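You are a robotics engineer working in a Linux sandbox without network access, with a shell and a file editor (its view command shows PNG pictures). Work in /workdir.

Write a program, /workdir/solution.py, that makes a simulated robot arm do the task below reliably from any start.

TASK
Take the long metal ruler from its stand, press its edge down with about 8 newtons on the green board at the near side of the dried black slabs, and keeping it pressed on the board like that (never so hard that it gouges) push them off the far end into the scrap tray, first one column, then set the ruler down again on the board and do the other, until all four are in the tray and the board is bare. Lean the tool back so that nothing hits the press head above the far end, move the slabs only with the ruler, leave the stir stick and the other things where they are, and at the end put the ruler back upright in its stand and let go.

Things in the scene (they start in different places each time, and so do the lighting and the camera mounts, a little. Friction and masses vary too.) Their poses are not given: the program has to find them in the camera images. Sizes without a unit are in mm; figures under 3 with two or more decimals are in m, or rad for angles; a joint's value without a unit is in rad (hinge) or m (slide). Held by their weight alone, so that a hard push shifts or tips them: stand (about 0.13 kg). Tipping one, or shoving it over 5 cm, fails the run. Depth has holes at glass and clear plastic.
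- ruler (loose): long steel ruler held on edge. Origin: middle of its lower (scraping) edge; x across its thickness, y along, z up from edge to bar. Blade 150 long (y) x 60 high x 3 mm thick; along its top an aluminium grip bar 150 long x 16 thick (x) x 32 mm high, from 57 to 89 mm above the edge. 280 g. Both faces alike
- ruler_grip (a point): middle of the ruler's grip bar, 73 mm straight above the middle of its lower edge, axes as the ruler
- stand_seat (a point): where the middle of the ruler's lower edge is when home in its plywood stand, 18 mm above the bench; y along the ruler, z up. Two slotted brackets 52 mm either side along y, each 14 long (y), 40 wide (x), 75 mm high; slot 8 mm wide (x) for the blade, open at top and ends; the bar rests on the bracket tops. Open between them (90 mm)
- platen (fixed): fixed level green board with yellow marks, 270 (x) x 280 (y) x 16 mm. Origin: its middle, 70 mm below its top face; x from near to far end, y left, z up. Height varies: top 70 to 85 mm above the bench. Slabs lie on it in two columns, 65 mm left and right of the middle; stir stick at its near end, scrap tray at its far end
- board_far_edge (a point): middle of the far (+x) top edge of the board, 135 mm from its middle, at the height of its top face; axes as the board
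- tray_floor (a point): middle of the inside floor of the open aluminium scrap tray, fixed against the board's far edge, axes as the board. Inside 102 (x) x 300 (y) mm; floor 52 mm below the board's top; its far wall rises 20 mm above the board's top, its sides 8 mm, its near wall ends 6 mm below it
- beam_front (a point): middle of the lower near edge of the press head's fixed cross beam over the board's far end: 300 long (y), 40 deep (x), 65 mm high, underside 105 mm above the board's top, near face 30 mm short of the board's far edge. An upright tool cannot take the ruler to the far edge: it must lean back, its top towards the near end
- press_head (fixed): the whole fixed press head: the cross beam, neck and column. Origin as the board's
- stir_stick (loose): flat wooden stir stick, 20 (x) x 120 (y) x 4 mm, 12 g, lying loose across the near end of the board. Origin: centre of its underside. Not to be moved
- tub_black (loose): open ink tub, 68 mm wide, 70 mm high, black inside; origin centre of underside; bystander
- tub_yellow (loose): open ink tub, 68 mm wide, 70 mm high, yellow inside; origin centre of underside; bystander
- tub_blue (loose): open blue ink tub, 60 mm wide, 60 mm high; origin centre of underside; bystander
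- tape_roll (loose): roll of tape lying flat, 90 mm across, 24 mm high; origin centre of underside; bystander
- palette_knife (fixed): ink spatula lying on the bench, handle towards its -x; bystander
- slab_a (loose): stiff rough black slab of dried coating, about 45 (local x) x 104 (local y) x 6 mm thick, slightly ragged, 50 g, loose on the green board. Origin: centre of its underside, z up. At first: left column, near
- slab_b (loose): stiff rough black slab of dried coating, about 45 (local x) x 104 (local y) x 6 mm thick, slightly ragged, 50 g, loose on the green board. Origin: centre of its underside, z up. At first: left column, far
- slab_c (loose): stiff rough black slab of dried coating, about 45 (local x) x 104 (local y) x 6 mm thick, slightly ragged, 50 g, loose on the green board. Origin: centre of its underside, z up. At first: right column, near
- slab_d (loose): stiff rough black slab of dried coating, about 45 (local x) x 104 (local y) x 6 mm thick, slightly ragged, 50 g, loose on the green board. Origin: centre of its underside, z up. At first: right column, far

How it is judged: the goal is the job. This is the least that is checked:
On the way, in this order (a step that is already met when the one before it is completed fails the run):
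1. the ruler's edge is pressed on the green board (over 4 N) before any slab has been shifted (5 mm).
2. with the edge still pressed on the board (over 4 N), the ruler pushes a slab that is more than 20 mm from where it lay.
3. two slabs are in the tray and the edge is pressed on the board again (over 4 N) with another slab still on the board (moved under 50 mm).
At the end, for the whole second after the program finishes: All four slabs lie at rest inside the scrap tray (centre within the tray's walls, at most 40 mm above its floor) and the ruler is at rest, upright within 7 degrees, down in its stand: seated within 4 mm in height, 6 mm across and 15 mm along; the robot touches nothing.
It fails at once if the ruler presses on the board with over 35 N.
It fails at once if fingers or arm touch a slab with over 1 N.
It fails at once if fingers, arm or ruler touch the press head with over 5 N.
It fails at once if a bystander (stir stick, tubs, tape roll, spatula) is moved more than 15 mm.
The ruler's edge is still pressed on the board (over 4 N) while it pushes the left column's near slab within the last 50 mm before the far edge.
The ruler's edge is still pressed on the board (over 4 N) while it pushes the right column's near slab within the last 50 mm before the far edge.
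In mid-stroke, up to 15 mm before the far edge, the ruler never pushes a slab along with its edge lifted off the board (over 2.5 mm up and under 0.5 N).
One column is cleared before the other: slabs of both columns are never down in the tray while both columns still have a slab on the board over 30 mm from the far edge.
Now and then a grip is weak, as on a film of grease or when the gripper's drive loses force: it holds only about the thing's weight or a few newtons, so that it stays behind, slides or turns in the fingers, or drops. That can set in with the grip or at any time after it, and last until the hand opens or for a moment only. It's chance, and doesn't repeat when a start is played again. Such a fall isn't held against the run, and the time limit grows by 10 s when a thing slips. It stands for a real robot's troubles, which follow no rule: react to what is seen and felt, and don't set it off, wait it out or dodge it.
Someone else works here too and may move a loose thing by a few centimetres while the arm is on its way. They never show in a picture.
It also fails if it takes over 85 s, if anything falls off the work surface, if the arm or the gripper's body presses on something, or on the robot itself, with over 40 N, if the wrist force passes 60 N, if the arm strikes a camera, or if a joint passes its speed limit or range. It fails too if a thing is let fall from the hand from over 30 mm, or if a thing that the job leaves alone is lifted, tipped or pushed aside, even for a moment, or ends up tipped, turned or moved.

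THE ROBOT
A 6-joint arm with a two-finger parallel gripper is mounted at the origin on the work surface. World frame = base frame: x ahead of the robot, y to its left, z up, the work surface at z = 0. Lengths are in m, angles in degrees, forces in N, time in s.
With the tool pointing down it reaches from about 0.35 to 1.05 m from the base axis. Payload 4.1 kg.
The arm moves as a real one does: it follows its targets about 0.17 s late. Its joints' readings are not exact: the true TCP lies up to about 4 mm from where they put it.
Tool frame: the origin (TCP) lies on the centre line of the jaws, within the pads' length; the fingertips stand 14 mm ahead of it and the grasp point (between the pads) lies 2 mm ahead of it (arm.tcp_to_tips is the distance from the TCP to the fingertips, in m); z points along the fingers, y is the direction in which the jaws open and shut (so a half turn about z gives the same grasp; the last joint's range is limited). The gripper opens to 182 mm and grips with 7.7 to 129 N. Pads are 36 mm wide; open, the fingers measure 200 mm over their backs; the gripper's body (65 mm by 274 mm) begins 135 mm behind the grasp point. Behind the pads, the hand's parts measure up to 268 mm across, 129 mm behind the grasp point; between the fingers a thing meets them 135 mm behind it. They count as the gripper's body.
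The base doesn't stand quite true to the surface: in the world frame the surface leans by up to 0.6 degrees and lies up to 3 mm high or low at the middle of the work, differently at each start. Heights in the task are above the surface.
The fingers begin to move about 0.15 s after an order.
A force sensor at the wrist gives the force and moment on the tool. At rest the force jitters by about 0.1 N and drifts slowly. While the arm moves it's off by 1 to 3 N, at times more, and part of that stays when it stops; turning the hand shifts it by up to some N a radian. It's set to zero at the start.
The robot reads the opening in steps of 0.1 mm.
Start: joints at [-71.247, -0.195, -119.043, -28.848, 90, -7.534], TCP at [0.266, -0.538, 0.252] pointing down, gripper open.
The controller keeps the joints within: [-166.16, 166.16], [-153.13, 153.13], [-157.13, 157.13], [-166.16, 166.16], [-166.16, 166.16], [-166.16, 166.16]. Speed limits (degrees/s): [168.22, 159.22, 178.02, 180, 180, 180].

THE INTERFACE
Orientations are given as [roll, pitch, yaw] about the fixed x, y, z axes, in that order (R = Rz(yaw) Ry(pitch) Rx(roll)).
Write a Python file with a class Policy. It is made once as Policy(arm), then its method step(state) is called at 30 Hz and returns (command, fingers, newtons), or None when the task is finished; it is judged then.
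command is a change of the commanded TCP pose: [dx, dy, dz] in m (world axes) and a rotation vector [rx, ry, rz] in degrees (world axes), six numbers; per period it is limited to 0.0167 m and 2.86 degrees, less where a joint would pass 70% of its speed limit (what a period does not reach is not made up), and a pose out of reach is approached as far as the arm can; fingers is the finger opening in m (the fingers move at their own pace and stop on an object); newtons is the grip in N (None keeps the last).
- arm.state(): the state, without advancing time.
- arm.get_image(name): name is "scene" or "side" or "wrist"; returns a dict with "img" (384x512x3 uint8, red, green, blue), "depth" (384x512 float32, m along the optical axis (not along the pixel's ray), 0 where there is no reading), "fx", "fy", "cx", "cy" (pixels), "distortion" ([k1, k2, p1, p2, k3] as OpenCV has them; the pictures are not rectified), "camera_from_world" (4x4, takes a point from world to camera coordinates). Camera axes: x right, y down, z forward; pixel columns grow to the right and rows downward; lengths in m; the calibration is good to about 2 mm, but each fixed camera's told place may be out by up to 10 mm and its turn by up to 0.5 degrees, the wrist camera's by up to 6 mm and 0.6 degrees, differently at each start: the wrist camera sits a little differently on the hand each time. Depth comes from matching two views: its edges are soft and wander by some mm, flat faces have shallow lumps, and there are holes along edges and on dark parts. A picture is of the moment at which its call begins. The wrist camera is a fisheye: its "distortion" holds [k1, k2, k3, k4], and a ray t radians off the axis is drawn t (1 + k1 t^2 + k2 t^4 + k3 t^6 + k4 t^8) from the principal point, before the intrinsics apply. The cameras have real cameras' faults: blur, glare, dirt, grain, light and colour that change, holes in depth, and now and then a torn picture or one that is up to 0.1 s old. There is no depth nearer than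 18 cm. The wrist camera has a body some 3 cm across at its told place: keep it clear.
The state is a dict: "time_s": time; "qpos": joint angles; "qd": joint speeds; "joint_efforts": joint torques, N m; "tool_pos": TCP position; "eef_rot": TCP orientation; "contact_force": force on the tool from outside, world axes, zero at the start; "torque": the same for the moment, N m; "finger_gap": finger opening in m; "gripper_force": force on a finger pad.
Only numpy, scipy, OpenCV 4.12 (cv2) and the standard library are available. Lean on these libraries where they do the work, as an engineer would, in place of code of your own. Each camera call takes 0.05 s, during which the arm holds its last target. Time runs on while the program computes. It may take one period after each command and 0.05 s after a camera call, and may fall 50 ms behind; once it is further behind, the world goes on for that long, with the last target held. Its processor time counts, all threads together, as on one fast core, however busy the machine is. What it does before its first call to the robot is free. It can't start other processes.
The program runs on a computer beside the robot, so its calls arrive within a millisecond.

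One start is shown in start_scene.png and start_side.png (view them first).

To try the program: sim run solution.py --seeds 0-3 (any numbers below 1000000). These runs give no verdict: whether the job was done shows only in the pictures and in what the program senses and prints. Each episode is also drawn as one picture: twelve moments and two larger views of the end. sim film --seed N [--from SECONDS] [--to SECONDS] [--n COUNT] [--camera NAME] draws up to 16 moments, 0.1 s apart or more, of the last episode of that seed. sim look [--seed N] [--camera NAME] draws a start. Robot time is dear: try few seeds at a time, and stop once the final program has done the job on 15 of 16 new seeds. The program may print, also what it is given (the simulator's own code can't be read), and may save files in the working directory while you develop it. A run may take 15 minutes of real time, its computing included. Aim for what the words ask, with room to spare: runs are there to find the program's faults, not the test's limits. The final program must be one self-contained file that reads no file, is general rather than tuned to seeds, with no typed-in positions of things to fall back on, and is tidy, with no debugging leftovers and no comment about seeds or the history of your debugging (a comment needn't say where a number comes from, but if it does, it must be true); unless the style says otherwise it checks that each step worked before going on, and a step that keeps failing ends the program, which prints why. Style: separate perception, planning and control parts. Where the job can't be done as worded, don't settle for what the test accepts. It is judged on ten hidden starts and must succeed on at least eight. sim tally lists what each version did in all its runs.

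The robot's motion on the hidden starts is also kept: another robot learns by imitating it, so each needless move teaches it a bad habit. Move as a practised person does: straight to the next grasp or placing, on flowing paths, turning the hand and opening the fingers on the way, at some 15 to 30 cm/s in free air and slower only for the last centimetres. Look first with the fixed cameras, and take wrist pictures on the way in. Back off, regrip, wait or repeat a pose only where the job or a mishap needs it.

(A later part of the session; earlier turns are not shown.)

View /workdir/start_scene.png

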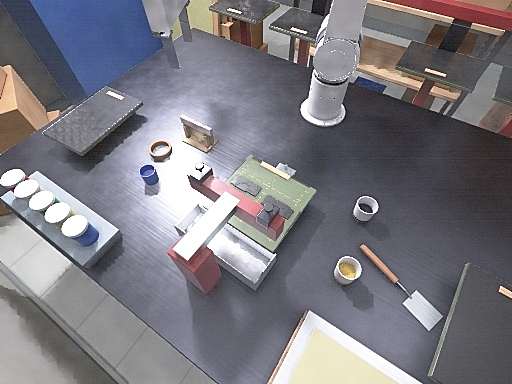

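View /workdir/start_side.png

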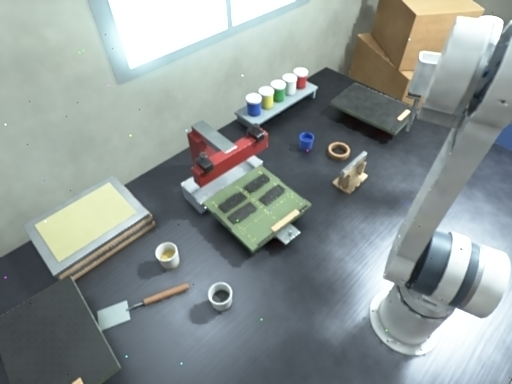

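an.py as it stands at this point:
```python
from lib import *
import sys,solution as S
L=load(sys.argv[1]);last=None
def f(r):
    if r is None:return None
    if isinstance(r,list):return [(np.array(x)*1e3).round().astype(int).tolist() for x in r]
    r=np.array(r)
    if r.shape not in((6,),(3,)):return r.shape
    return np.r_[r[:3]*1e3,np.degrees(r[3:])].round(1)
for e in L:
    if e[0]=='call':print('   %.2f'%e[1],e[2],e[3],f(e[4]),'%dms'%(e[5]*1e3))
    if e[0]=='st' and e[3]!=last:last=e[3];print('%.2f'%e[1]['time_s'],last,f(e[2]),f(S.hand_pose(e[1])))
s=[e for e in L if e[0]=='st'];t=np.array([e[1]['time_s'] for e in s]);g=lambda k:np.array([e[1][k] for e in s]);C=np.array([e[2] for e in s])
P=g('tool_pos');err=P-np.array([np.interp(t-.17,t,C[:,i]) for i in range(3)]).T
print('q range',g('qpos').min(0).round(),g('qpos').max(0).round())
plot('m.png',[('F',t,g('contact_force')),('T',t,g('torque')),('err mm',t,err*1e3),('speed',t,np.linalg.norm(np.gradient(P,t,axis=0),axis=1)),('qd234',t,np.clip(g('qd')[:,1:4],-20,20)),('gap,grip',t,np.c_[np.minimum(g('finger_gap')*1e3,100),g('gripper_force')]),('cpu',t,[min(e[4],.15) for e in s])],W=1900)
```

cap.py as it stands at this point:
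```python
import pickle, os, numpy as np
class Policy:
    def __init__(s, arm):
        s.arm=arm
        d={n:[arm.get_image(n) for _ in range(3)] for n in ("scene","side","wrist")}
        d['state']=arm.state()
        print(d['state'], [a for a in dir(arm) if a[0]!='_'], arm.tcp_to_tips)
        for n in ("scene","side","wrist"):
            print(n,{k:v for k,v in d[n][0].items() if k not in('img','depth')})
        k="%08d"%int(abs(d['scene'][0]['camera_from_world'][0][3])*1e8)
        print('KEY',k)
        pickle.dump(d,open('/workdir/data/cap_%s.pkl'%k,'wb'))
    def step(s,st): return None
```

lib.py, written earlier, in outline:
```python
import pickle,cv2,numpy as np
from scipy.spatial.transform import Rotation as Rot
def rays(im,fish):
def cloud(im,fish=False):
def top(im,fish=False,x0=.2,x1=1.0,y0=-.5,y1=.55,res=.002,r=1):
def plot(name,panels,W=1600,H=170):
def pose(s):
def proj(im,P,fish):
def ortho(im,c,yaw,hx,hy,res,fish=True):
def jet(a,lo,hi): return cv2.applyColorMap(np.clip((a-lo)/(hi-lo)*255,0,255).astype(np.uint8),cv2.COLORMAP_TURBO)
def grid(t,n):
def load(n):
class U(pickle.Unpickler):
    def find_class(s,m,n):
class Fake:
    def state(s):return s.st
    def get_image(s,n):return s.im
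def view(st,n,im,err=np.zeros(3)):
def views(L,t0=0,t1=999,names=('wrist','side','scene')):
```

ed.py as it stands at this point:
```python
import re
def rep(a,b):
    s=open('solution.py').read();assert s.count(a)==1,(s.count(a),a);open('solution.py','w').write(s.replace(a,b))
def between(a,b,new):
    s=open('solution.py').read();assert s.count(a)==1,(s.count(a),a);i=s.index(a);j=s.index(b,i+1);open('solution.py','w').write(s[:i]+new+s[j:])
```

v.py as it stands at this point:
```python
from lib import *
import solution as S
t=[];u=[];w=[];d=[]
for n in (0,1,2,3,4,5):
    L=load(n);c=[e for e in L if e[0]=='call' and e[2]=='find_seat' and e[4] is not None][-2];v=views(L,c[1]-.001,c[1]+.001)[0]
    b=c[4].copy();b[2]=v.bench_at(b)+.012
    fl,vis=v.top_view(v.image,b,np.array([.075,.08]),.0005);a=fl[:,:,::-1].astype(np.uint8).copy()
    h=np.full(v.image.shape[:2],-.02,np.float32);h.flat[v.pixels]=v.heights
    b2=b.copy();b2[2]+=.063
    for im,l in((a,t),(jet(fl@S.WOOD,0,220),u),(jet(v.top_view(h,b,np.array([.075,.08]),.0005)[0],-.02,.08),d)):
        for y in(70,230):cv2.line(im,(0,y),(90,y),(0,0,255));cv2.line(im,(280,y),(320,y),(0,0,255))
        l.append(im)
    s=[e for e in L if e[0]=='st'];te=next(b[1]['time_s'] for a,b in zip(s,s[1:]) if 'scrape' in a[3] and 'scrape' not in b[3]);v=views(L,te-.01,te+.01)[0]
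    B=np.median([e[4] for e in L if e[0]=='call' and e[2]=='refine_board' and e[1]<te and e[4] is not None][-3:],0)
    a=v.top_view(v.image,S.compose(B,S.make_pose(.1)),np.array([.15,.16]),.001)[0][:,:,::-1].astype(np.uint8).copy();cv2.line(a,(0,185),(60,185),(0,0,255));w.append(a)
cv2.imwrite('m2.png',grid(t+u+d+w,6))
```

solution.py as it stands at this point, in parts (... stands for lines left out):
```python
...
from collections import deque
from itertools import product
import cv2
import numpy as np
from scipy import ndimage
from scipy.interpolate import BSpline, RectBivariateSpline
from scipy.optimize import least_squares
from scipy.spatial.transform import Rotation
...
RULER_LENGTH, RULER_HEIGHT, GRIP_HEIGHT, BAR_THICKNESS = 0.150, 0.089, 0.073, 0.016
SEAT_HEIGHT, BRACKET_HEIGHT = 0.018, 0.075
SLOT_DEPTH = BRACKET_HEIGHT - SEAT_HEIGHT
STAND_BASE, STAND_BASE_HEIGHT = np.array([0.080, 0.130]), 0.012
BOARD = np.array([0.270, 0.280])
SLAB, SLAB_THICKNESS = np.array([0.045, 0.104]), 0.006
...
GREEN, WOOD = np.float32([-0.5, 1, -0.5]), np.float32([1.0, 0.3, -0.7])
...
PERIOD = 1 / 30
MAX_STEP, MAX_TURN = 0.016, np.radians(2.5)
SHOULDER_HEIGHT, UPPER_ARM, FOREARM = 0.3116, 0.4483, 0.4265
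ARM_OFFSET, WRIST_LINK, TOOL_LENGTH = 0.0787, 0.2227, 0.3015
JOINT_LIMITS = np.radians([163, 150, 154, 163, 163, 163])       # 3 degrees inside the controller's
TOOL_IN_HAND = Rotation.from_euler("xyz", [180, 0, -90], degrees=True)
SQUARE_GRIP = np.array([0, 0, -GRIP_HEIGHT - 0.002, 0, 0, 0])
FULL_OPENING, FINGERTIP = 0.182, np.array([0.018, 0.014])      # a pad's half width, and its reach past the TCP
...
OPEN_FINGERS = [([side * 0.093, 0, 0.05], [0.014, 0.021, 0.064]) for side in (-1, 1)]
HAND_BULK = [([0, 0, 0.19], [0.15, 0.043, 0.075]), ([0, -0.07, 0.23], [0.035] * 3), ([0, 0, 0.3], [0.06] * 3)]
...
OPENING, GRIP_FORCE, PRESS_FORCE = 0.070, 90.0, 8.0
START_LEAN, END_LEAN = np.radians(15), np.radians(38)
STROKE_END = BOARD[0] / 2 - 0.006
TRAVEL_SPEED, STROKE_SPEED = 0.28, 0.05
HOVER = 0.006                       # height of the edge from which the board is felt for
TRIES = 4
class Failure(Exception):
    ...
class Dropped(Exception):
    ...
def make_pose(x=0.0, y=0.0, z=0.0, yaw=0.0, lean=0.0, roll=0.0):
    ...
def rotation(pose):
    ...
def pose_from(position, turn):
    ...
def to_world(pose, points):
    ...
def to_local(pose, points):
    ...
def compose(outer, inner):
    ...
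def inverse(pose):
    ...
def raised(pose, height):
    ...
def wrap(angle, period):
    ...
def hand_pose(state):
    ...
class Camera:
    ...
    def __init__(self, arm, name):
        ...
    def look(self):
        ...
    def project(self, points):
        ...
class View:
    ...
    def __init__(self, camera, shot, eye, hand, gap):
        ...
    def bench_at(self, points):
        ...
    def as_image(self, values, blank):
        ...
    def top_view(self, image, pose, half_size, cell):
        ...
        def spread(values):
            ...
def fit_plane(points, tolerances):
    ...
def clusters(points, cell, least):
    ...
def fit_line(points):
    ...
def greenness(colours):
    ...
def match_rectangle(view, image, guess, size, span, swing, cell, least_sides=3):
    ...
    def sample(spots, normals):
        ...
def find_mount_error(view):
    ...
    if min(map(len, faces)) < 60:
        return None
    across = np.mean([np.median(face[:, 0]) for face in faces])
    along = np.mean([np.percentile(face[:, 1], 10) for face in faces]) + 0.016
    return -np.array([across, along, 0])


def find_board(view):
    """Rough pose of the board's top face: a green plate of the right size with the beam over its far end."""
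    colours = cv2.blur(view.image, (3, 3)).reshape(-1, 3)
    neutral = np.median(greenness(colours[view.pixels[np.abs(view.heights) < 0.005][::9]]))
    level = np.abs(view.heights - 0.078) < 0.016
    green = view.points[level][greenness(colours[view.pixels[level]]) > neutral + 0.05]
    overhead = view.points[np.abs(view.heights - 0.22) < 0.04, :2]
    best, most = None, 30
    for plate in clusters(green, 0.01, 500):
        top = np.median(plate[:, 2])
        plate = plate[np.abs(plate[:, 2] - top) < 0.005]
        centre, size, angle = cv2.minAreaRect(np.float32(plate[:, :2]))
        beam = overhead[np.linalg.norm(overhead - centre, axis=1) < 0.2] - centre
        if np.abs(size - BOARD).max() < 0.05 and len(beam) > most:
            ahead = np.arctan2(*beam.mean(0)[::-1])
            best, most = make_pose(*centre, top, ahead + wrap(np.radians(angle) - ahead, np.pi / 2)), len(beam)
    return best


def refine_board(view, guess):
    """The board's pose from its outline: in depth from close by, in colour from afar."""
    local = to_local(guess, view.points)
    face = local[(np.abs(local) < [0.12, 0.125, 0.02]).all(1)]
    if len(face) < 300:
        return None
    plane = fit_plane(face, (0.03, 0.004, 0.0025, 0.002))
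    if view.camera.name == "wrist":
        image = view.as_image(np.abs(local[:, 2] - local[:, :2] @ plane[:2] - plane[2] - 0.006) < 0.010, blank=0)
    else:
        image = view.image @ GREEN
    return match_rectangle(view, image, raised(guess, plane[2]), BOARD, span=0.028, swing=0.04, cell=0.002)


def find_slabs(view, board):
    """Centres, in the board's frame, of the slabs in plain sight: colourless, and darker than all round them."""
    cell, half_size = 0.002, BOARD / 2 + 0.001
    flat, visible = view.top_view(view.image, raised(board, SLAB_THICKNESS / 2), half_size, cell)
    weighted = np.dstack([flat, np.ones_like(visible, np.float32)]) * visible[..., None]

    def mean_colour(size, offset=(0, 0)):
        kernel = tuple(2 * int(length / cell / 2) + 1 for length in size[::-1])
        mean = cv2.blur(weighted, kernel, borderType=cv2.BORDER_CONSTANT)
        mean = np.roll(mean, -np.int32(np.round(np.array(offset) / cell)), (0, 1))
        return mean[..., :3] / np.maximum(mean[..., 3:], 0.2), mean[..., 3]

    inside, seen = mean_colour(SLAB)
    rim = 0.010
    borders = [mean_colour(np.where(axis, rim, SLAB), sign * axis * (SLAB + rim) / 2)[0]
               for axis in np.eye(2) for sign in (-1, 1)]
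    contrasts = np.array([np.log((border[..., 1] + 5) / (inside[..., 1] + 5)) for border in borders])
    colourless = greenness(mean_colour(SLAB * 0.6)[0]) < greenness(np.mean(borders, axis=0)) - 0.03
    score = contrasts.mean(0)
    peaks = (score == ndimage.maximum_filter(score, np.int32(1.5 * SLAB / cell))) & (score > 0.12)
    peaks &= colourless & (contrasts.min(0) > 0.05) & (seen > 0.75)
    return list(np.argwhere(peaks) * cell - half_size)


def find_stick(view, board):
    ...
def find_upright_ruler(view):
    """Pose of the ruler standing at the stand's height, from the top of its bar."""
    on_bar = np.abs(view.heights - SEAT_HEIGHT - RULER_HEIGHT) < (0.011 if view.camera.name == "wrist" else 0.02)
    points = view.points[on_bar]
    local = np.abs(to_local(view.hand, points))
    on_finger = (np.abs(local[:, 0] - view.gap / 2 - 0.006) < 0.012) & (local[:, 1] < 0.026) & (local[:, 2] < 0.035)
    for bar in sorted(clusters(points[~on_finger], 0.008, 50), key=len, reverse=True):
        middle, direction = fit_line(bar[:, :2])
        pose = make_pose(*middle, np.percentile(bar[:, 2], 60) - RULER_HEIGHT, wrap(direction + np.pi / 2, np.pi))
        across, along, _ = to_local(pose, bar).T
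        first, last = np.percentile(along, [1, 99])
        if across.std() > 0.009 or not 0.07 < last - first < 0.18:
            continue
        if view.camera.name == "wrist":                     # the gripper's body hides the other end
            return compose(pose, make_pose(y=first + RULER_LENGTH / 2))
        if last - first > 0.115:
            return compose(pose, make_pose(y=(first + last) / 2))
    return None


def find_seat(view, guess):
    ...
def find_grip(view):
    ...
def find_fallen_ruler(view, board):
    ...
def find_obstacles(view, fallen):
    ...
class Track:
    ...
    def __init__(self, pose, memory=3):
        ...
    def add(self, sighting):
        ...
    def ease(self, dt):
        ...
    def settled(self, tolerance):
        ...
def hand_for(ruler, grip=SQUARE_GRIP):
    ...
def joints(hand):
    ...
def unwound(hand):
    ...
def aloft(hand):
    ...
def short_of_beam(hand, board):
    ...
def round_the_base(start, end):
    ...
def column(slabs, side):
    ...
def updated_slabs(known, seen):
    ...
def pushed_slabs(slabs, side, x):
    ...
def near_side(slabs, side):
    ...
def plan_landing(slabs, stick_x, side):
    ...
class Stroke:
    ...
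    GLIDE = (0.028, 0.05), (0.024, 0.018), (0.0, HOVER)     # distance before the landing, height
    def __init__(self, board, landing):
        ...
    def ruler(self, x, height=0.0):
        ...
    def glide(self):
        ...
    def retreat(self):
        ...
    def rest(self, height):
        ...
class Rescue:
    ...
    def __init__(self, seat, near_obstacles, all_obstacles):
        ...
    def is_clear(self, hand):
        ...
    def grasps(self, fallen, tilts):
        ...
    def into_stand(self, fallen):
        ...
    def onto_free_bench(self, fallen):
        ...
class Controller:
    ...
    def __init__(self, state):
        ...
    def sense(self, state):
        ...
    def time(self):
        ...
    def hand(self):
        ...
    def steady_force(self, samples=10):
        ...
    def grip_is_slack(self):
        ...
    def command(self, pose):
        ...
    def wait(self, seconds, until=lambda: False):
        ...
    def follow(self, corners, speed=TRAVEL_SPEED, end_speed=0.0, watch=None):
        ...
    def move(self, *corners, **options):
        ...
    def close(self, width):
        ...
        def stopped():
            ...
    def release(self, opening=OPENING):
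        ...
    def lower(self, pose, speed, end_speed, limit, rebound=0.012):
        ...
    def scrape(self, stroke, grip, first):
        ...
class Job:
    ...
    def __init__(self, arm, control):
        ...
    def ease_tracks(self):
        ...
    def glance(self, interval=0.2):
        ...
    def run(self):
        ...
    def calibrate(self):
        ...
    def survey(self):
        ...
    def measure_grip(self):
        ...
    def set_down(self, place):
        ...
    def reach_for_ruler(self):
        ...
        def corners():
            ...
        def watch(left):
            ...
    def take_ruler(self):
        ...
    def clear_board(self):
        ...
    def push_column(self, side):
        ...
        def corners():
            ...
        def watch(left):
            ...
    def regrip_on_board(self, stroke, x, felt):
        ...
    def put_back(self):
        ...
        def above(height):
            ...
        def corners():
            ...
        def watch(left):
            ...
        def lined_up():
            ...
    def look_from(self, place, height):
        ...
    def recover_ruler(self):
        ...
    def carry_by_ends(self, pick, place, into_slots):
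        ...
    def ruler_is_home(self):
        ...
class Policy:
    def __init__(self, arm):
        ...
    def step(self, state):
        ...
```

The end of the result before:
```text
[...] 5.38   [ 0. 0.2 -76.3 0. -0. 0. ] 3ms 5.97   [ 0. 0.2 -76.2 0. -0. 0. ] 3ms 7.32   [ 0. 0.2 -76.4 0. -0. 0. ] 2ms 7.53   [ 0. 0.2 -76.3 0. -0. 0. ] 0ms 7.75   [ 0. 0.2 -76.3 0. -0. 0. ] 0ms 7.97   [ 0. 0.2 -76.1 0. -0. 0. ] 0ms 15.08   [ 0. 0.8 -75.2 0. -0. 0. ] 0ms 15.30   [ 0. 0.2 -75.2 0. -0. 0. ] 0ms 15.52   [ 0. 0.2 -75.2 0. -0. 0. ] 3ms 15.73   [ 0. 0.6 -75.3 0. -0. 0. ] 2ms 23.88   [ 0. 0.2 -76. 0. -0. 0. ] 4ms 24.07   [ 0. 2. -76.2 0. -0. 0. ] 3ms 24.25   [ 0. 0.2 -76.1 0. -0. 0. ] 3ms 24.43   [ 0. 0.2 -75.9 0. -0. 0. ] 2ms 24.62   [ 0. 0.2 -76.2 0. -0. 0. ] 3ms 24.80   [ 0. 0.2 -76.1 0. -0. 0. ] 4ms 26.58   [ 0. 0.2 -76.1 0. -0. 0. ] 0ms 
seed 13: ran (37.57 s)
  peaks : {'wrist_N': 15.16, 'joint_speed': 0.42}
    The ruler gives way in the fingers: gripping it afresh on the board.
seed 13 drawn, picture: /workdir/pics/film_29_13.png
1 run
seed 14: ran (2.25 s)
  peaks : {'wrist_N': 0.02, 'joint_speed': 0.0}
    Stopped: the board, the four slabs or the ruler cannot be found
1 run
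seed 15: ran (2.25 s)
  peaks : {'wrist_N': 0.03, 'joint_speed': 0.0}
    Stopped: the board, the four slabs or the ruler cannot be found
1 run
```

```bash
cd /workdir; python3 an.py 14 2>&1| sed -n 4,18p; python3 an.py 15 2>&1| sed -n 4,18p; sed -i '/print(d\[/d;/print(n,/d;/^        for n in ("scene"/d' cap.py; sim run cap.py --seeds 14-49 > cap.log; i=14; for k in $(grep KEY cap.log | awk '{print $2}'); do mv data/cap_$k.pkl data/s$i.pkl; i=$((i+1)); done
cat > sv.py <<'E'
from lib import *
import solution as S
t=[];bad=[]
for i in [*range(6),*range(14,50)]:
    d=pickle.load(open(f'data/s{i}.pkl','rb'));o=[];ok=True
    for k in range(3):
        vs=[view(d['state'],n,d[n][k]) for n in('side','scene')];bs=[S.find_board(v) for v in vs];rs=[S.find_upright_ruler(v) for v in vs];g=[b for b in bs if b is not None]
        b=S.refine_board(vs[0],g[0]) if g else None;sl=S.find_slabs(vs[0],b) if b is not None else [];m=S.find_mount_error(view(d['state'],'wrist',d['wrist'][k]))
        o.append(''.join('-' if x is None else c for x,c in zip(bs+rs+[b,m],'BBRRFM'))+str(len(sl)));ok&=len(sl)==4 and any(r is not None for r in rs)
    print(i,o,None if b is None else (ff(b)[:4],round(S.find_stick(vs[0],b)*1e3)),[None if r is None else ff(r)[[0,1,3]] for r in rs],(np.array(sl)*1e3).round().astype(int).ravel())
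    if not ok:bad.append(cv2.putText(cv2.resize(vs[0].image[100:350,150:420,::-1],None,fx=1.4,fy=1.4),str(i),(3,20),0,.7,(0,0,255),2))
if bad:cv2.imwrite('m.png',grid(bad,5))
E
python3 sv.py
```

View /workdir/m.png

```text
   0.20 find_board side [598.8 -15.3  76.1   8.5   0.    0. ] 4ms
   0.20 find_board scene None 3ms
   0.20 find_upright_ruler side [ 448.2 -359.4    7.2   -6.8   -0.     0. ] 0ms
   0.20 find_upright_ruler scene [ 447.1 -357.8    2.7   -5.9   -0.     0. ] 4ms
   0.20 refine_board side [598.5 -11.2  77.6   7.3  -0.    0. ] 11ms
   0.20 find_slabs side [[66, -61]] 4ms
   0.20 find_stick side () 4ms
   0.30 find_board side [600.1 -14.2  76.4   8.5   0.    0. ] 3ms
   0.30 find_board scene None 3ms
   0.30 find_upright_ruler side [ 448.8 -362.3    7.    -3.5   -0.     0. ] 3ms
   0.30 find_upright_ruler scene [ 448.2 -352.1    3.4   -5.4   -0.     0. ] 3ms
   0.30 refine_board side [598.5 -10.7  77.9   7.5  -0.    0. ] 11ms
   0.30 find_slabs side [[66, -61]] 7ms
   0.30 find_stick side () 3ms
   0.40 find_board side [598.4 -15.9  75.6   8.7   0.    0. ] 3ms
   0.20 find_board side None 3ms
   0.20 find_board scene [584.9  31.7  66.5  -9.6   0.    0. ] 3ms
   0.20 find_upright_ruler side [397.2 340.9   6.9 -14.6  -0.    0. ] 4ms
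   0.20 find_upright_ruler scene [407.8 336.    7.5 -14.2  -0.    0. ] 0ms
   0.20 refine_board side [580.9  36.7  66.7  -9.5  -0.    0. ] 16ms
   0.20 find_slabs side [] 7ms
   0.20 find_stick side () 0ms
   0.30 find_board side None 3ms
   0.30 find_board scene [586.   30.7  66.6  -9.9   0.    0. ] 4ms
   0.30 find_upright_ruler side [397.1 341.1   5.3 -14.7  -0.    0. ] 3ms
   0.30 find_upright_ruler scene [406.8 335.2   7.  -14.3  -0.    0. ] 0ms
   0.30 refine_board side [578.8  36.7  67.1  -9.7  -0.    0. ] 12ms
   0.30 find_slabs side [] 7ms
   0.30 find_stick side () 3ms
   0.40 find_board side [582.4  35.7  65.3  -9.9   0.    0. ] 2ms
0 ['BBRRFM4', 'BBRRFM4', 'BBRRFM4'] (array([575.6, -17.6,  60.7, -10.9]), -97) [array([401.7, 356.1,  -7.9]), array([410.9, 351.9,  -7.2])] [ -2 -71   6  57  72 -65  74  63]
1 ['B-RRFM4', 'B-RRFM4', 'B-RRFM4'] (array([572.6,  45.2,  69.5,   8.9]), -103) [array([433.9, 347.6,  16.7]), array([450.6, 352.6,  16. ])] [ -2  65   0 -67  62  61  74 -63]
2 ['BBRRFM4', 'BBRRFM4', 'BBRRFM4'] (array([578.5,  -7.5,  79.2,  -9.6]), -101) [array([ 443.6, -338.9,   -2.1]), array([ 431.9, -334.1,   -3.8])] [ -2 -67  -2  63  68 -61  74  65]
3 ['BBRRFM4', 'BBRRFM4', 'BBRRFM4'] (array([566.4, -21.9,  82. ,   1.6]), -109) [array([ 415.4, -340.1,    3.7]), array([ 423. , -336.1,    4.5])] [-12 -65  -8  59  60  59  66 -69]
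4 ['BBRRFM4', 'B-RRFM4', 'BBRRFM4'] (array([586.3,  11.2,  86.6,  -8.6]), -95) [array([ 431. , -332.9,   18.7]), array([ 427.3, -339.8,   18.9])] [  0  65   4 -63  70 -65  76  65]
5 ['BBRRFM4', 'BBRRFM4', 'BBRRFM4'] (array([583.9,  38.6,  81.4,  -4.8]), -99) [array([ 443. , -342.4,   -5.8]), array([ 457.9, -353.2,   -3.1])] [  0 -67   0  65  68  61  72 -63]
14 ['B-RRFM1', 'B-RRFM1', 'B-RRFM1'] (array([598.9, -11.3,  77.7,   7.6]), -113) [array([ 448.9, -361.4,   -3.8]), array([ 447.5, -356.8,   -5.1])] [ 64 -61]
15 ['BBRRFM0', 'BBRRFM0', '-BRRFM0'] (array([579.2,  37.1,  67.3,  -9.5]), -105) [array([396.7, 341.3, -14.7]), array([407.3, 334.5, -12.6])] []
16 ['BBRRFM4', 'BBRRFM4', 'BBRRFM4'] (array([588.1, -12.3,  79.6,  -3.9]), -105) [array([ 458.6, -336.4,   17.1]), array([ 457.9, -320.1,   19.5])] [ -8  69   2 -63  64 -63  68  65]
17 ['BBRRFM4', 'BBRRFM4', 'BBRRFM4'] (array([583.1, -29.8,  87.3,  -3.5]), -99) [array([ 425. , -348.8,    7.9]), array([ 446.8, -350. ,    4.6])] [ -4  65  -2 -67  70  63  76 -63]
18 ['BBRRFM4', 'BBRRFM4', 'BBRRFM4'] (array([569. ,  34.8,  73.3,  -9.3]), -103) [array([ 449.8, -351.6,    5.8]), array([ 455.5, -351.4,    3.2])] [ -4 -63   6  67  74  67  76 -65]
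19 ['BBRRFM4', 'BBRRFM4', 'BBRRFM4'] (array([580.2,  48.6,  77. ,  -9.3]), -101) [array([ 434.3, -326.9,    7.1]), array([ 432.9, -330.1,    8.2])] [ -6 -67   0  65  68  63  74 -63]
20 ['B-RRFM4', 'B-RRFM4', 'B-RRFM4'] (array([570.6,  -1.8,  76. ,  -0.4]), -101) [array([419.2, 346.7,   9.3]), array([420.1, 347.1,   7.3])] [ -2  61   2 -65  72  61  76 -63]
21 ['BBRRFM4', 'BBRRFM4', 'BBRRFM4'] (array([580.6,  10.3,  73.4,  -9. ]), -103) [array([ 399.8, -356.9,   -3.6]), array([ 415.9, -357.5,   -5. ])] [ -4 -63   2  63  60  63  64 -61]
22 ['BBRRFM4', 'BBRRFM4', 'BBRRFM4'] (array([569. , -26.8,  68.3,   2.4]), -103) [array([400.9, 350.9,  10.1]), array([404.8, 357.1,   6.7])] [ -4 -69  -4  61  62  59  68 -67]
23 ['BBRRFM2', 'BBRRFM2', 'BBRRFM2'] (array([577.4,  20.9,  74. ,  -8.2]), -103) [array([ 402.6, -345.8,  -10.1]), array([ 409.7, -336. ,  -13.8])] [ 64  65  70 -71]
24 ['BBRRFM4', 'BBRRFM4', 'BBRRFM4'] (array([568.6,  -4.6,  89.1,  -1. ]), -103) [array([413.5, 351.2,   8.8]), array([420.9, 360.5,  10. ])] [ -2 -67   0  57  58  59  62 -65]
25 ['-BRRFM0', 'BBRRFM0', 'BBRRFM0'] (array([561.7, -46.3,  74. ,  -3. ]), -107) [array([ 408.3, -343.7,  -12.5]), array([ 410.1, -345.6,  -16. ])] []
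26 ['B-RRFM4', 'BBRRFM4', 'B-RRFM4'] (array([579.5, -18.8,  68.3,   4.3]), -105) [array([402.9, 350.7,  16.4]), array([406.4, 357.8,  14.1])] [ -6 -63   2  61  66  65  72 -69]
27 ['BBRRFM2', 'BBRRFM2', 'BBRRFM2'] (array([576.4, -16. ,  71. ,  -5. ]), -101) [array([441.9, 334.3, -11.9]), array([464.1, 334.1, -12.4])] [ -4 -59  -4  67]
28 ['BBRRFM0', 'BBRRFM0', 'BBRRFM0'] (array([590.4,  45.7,  82.4,  -9.8]), -109) [array([398.3, 344.2,  -1.1]), array([409.4, 350. ,  -1.2])] []
29 ['B-RRFM4', 'B-RRFM4', 'B-RRFM4'] (array([550.4,  11.5,  74.3,  -5.9]), -105) [array([ 406.2, -336.9,   17.5]), array([ 427.6, -350.7,   18.7])] [  0  65   2 -69  68  61  70 -61]
30 ['BBRRFM4', 'BBRRFM4', 'BBRRFM4'] (array([575.4,  -3.2,  71. ,   2.3]), -107) [array([432. , 341.5,  -8.7]), array([434.8, 344.7,  -9.6])] [ -8 -65   0  63  66 -69  66  65]
31 ['BBRRFM4', 'BBRRFM4', 'BBRRFM4'] (array([582.5, -45.1,  81.2,  -0.5]), -135) [array([ 435.2, -350.2,    6.8]), array([ 452.4, -344.9,    6. ])] [  4 -65   4  61  68  63  72 -61]
32 ['BBRRFM4', 'BBRRFM4', 'BBRRFM4'] (array([561.2,  18.5,  82.6,  -4.2]), -105) [array([ 457. , -337.4,    7.5]), array([ 457.7, -351.6,    3.1])] [ -2  65   0 -63  66  61  72 -61]
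33 ['BBRRFM4', 'BBRRFM4', 'BBRRFM4'] (array([566.9,   9. ,  75.1,  -5.3]), -101) [array([ 435.4, -340. ,    9. ]), array([ 440.6, -334.6,    5.9])] [ -4  63  -2 -69  72  59  74 -65]
34 ['B-RRFM0', 'B-RRFM0', 'B-RRFM0'] (array([553.6,  42.2,  73.6,   2.6]), -111) [array([430.3, 349.3,  -6.2]), array([445. , 340.8,  -3.2])] []
35 ['B-RRFM4', 'B-RRFM4', 'B-RRFM4'] (array([561.6,   1.1,  78.9,   8.4]), -103) [array([ 441.8, -339. ,    7.9]), array([ 455.4, -355.1,    4.8])] [  0 -67   2  63  62  65  74 -65]
36 ['BBRRFM4', 'BBRRFM4', 'BBRRFM4'] (array([559.1,  -5.5,  91.8,  -2.3]), -101) [array([ 447.7, -321.1,   14.5]), array([ 453.8, -320.3,   17.7])] [ -2  67   2 -61  60  63  66 -67]
37 ['B-RRFM4', 'B-RRFM4', 'B-RRFM4'] (array([588.8,  24.4,  74.5,   3.3]), -101) [array([421.6, 335.6,  -3.7]), array([436.4, 337. ,  -6.6])] [ -8  59  -2 -67  62  65  72 -71]
38 ['-BRRFM0', '-BRRFM0', '-BRRFM0'] (array([573.6, -13.1,  88.2,   2.6]), -117) [array([401.1, 346.4,   1.7]), array([406.7, 332.6,   1.9])] []
39 ['-BRRFM1', 'BBRRFM1', '-BRRFM1'] (array([575.6,   6.9,  79.9,  -4.7]), -105) [array([ 457.3, -347.1,    4. ]), array([ 469.8, -342. ,    1. ])] [ 74 -57]
40 ['BBRRFM4', 'BBRRFM4', 'BBRRFM4'] (array([584.5,  25.6,  95.4,  -9.5]), -101) [array([417.6, 343.9,  -9.9]), array([429.2, 349. , -10.4])] [ -4 -67   0  59  64  65  68 -67]
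41 ['B-RRFM3', 'B-RRFM3', 'B-RRFM3'] (array([595.7,  24.4,  84.1,   7.2]), -107) [array([ 416.5, -347.8,    2.2]), array([ 423.1, -335. ,    4. ])] [ -8 -67  68 -67  68  59]
42 ['-BRRFM1', '--RR-M0', '--RR-M0'] None [array([ 410.7, -339.6,   -9.9]), array([ 418.8, -347.3,  -12.9])] []
43 ['B-RRFM4', 'B-RRFM4', 'B-RRFM4'] (array([577.2, -45.5,  79.9,   5.5]), -105) [array([ 410.6, -343.7,  -15.9]), array([ 422.6, -342.8,  -16.3])] [ -6  59  -2 -63  62  67  74 -69]
44 ['B-RRFM4', 'B-RRFM4', 'B-RRFM4'] (array([562.5, -20.1,  82.5,   9.7]), -105) [array([ 455. , -343.3,  -10.5]), array([ 472.6, -344.1,  -11.8])] [ -8 -71  -2  63  62 -71  68  61]
45 ['B-RRFM4', 'B-RRFM4', 'B-RRFM4'] (array([577. ,  20.1,  90.1,   6.1]), -105) [array([433.6, 361.9,  19. ]), array([439.4, 355.5,  19.5])] [ -6 -69   0  61  70  65  72 -65]
46 ['BBRRFM4', 'BBRRFM4', 'BBRRFM4'] (array([600. , -35. ,  73.4,   2.8]), -105) [array([ 408.9, -353.2,   10.9]), array([ 405.7, -349.9,    8.9])] [ -6 -61   0  63  62  61  70 -65]
47 ['BBRRFM4', 'BBRRFM4', 'BBRRFM4'] (array([580. ,  30.7,  69.1,  -8.8]), -101) [array([417.1, 362.4,  15.2]), array([432.3, 355. ,  13.5])] [ -2  65   0 -69  64  63  70 -61]
48 ['B-RRFM4', 'B-RRFM4', 'B-RRFM4'] (array([571. ,  25.9,  86.5,   3.8]), -105) [array([422.8, 346. ,  17.8]), array([437.1, 332.4,  17.6])] [ -8 -67  -4  59  66 -65  68  61]
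49 ['BBRRFM4', 'BBRRFM4', 'B-RRFM4'] (array([571.5,  15.3,  77.5,   1.2]), -99) [array([400.8, 335.1,   1. ]), array([406.5, 337.9,   0.9])] [ -6  59   0 -67  58  55  70 -67]
```

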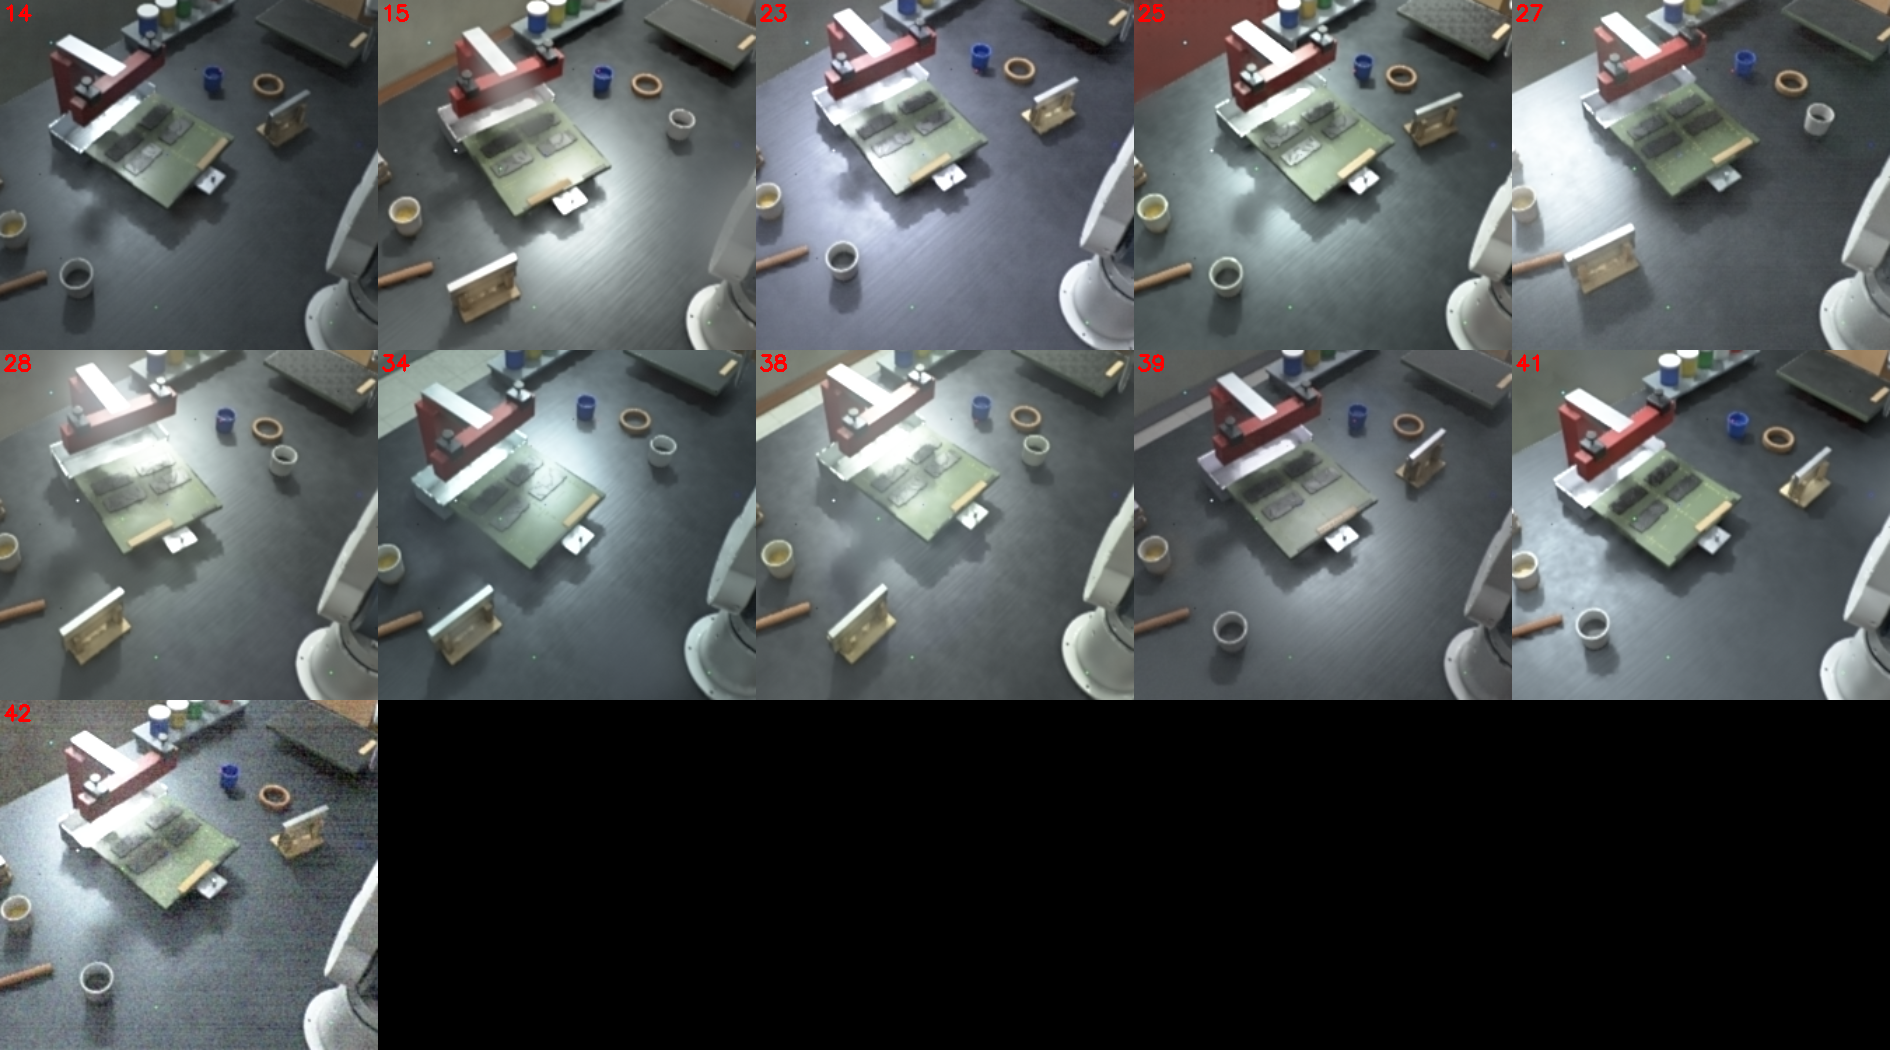

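```bash
cd /workdir; cat > e1.py <<'E'
from ed import *
between('def find_board','def refine_board','''def find_board(view):
    """Rough pose of the board's top face: a plate of its height and size with the beam over its far end."""
    cell = 0.008
    overhead = view.points[np.abs(view.heights - 0.22) < 0.04, :2]
    best, most = None, 30
    for plate in clusters(view.points[np.abs(view.heights - 0.078) < 0.016], cell, 1000):
        top = np.median(plate[:, 2])
        index = np.int32((plate[np.abs(plate[:, 2] - top - 0.002) < 0.007, :2] + 1) / cell)
        grid = np.zeros(index.max(0) + 4, bool)
        grid[tuple(index.T)] = True
        solid = ndimage.binary_opening(ndimage.binary_fill_holes(grid), iterations=3)
        if not solid.any():
            continue
        centre, size, angle = cv2.minAreaRect(np.float32((np.argwhere(solid) + 0.5) * cell - 1))
        beam = overhead[np.linalg.norm(overhead - centre, axis=1) < 0.2] - centre
        if np.abs(size - BOARD).max() < 0.05 and len(beam) > most:
            ahead = np.arctan2(*beam.mean(0)[::-1])
            best, most = make_pose(*centre, top, ahead + wrap(np.radians(angle) - ahead, np.pi / 2)), len(beam)
    return best


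''')
between('    if view.camera.name == "wrist":\n        image','def find_slabs','''    image = view.as_image(np.abs(local[:, 2] - local[:, :2] @ plane[:2] - plane[2] - 0.005) < 0.010, blank=0)
    return match_rectangle(view, image, raised(guess, plane[2]), BOARD, span=0.028, swing=0.06, cell=0.002)


''')
rep("from its outline: in depth from close by, in colour from afar.","from its outline in depth.")
E
python3 e1.py; cat > v.py <<'E'
from lib import *
import solution as S
t=[]
for i in [*range(6),*range(14,50)]:
    d=pickle.load(open(f'data/s{i}.pkl','rb'));o=[]
    for k in range(3):
        v=view(d['state'],'side',d['side'][k]);g=S.find_board(v);b=None if g is None else S.refine_board(v,g);o.append(None if b is None else ff(b)[[0,1,3]])
    print(i,None if g is None else ff(g)[[0,1,3]],*o)
    b=g if b is None else b
    if i in(4,14,15,23,25,28,34,38,39,42,31,27):
        hs=np.array([.15,.155]);fl,_=v.top_view(v.image,b,hs,.001);h,_=v.top_view(v.as_image(S.to_local(b,v.points)[:,2],-1),b,hs,.001)
        a=fl[:,:,::-1].astype(np.uint8).copy();cv2.rectangle(a,(15,15),(295,285),(0,0,255));t+=[a,jet(fl@S.GREEN,-5,30),jet(h,-.006,.010)]
cv2.imwrite('m.png',grid(t,6))
E
python3 v.py
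```

View /workdir/m.png

```text
0 [583.3 -25.3  -9.9] [579.5 -22.2  -8.2] [576.  -18.5 -12.2] [581.8 -22.  -10.2]
1 [575.1  42.1   8.5] [575.5  41.5   8.7] [573.7  48.4  11.7] [573.6  42.6   7.9]
2 [586.9  -7.8  -8.1] [582.   -4.   -6.3] [576.9 -13.2 -11.2] None
3 [565.1 -27.    2.4] [562.1 -25.3   1.4] [563.8 -25.8   2.2] [562.4 -24.6   1.5]
4 [590.8   8.   -9.9] [591.9   5.4  -8.1] [590.2   7.8  -7.5] [591.2   5.4  -8.9]
5 [588.  36.  -0.] [587.6  33.7  -5.4] [589.6  36.4  -6.9] [585.3  37.2  -3.1]
14 [600.8 -14.    7.4] [594.7  -9.7  10.5] [596.8  -8.2   7.5] [597.1 -12.3   7. ]
15 [584.6  35.7 -10.9] [580.6  32.   -9.2] [579.6  32.7 -10.4] [581.   33.5  -9.8]
16 [590.8 -11.7  -3.6] None [585.3  -9.9  -3.2] [588.9 -10.4  -2.5]
17 [588. -32.  -0.] [585.3 -32.8  -4.3] [585.4 -26.8   0.5] [587.1 -27.1   0.4]
18 [574.3  33.6  -9.5] [569.4  29.7 -10.1] [571.2  39.4  -9.4] [569.8  33.   -9.1]
19 [585.4  49.5  -9.1] [582.7  49.4 -11.8] [580.7  47.  -11.9] [583.2  44.6  -9.8]
20 [580.  -4.   0.] [577.2  -0.1  -1.4] [575.2  -1.    1.4] [572.6  -1.9  -1.4]
21 [582.6   7.6  -9.5] [579.6  12.6  -8.8] [580.8  11.   -8.4] [581.2  10.8  -8.5]
22 [572. -28.  -0.] [569.7 -26.1   2.8] [565.3 -26.8   0.5] None
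23 [581.   18.7  -8.1] [579.4  21.2  -6.2] [578.3  19.8  -6.6] [577.3  18.6 -10.2]
24 [572.  -4.  -0.] [569.8 -10.6   0.2] [570.  -10.    1.3] [570.1  -9.4   1.2]
25 [564. -48.   0.] [561.1 -46.6  -5.4] [561.6 -41.8  -0.5] [562.7 -43.8  -0.6]
26 [581.  -20.6   6.7] [577.3 -20.5   3.5] [579.7 -18.3   3.2] [578.9 -21.2   4.3]
27 [574.7 -16.7  -3.6] [573.4 -12.3  -2.4] [574.5 -15.1  -3.3] [573.3 -14.6  -2.7]
28 [591.1  44.   -9.9] [588.9  42.   -9.5] [587.7  45.9  -8.6] [587.5  40.   -9.2]
29 [553.3   6.7  -3.4] [550.7  11.9  -4.1] [551.4  13.9  -3.3] [551.6  10.4  -3. ]
30 [580.  -8.  -0.] [576.8  -6.7   1.3] [575.1  -5.8   1.4] None
31 [592. -48.   0.] [585.9 -45.8  -1. ] [586.8 -43.1  -0.7] [585.9 -45.2  -0.4]
32 [564.  16.   0.] [563.8  21.1  -2. ] [563.7  20.1  -3.1] [561.4  18.8  -2.7]
33 [570.4   6.   -5.2] [566.1   9.2  -8.6] [570.7   9.6  -4. ] [568.1   9.   -7.1]
34 [553.2  40.7   2.9] [554.6  40.8   1. ] [554.7  39.4   0.6] [552.7  43.1   4.4]
35 [566.6   2.6   8.5] [562.8   1.5  10. ] [565.5   2.5   9.7] [561.9   2.3   9.5]
36 [564.  -8.  -0.] [560.5  -9.3  -2.7] [560.1 -10.5  -2.9] [560.   -8.8  -2.5]
37 [593.8  20.8   4.4] [592.   24.8   5.4] [589.4  21.    5.3] [587.3  22.7   4.1]
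38 [575.  -10.6   3.4] [573.4  -6.2   1.9] [572.2 -11.4   2.4] [573.2 -14.9   2. ]
39 [579.9   3.2  -3.8] [578.    5.6  -2.3] [576.6   5.5  -3.5] [578.6   5.7  -3.3]
40 [589.1  19.2  -8.5] [587.9  24.3  -8.1] [587.9  24.2  -7.1] [586.5  26.3 -10.2]
41 [597.4  21.9   8.1] [596.1  24.    6. ] [594.9  23.8   6.8] [593.4  24.6   7.7]
42 [595.2  -3.8   3.8] [594.4   0.2   4.9] [595.4   0.7   6.1] [593.8   2.9   5.8]
43 [580.1 -49.4   5.2] [577.6 -46.5   6.8] [575.9 -46.5   4.7] [575.2 -46.4   4. ]
44 [566.2 -30.1  10.3] [561.1 -27.7   8.7] None [561.9 -22.6   9.2]
45 [579.7  18.5   7.1] [579.1  23.8   9.2] [578.4  17.6   3.9] [576.1  19.1   7.4]
46 [604. -36.   0.] [597.  -28.8   0.4] [596.3 -33.4   0.3] [597.2 -32.6   0.1]
47 [581.2  28.4  -8.1] [578.6  30.3  -9.2] [578.8  27.3  -8.7] [580.2  31.1  -9.6]
48 [577.3  22.1   4.1] [572.9  21.6   4.9] [570.   22.6   5.7] [571.1  23.9   5.3]
49 [575.1   7.3   4.8] [570.9  10.    2.6] [571.8  10.3   2.3] [572.2  13.4   4.1]
```

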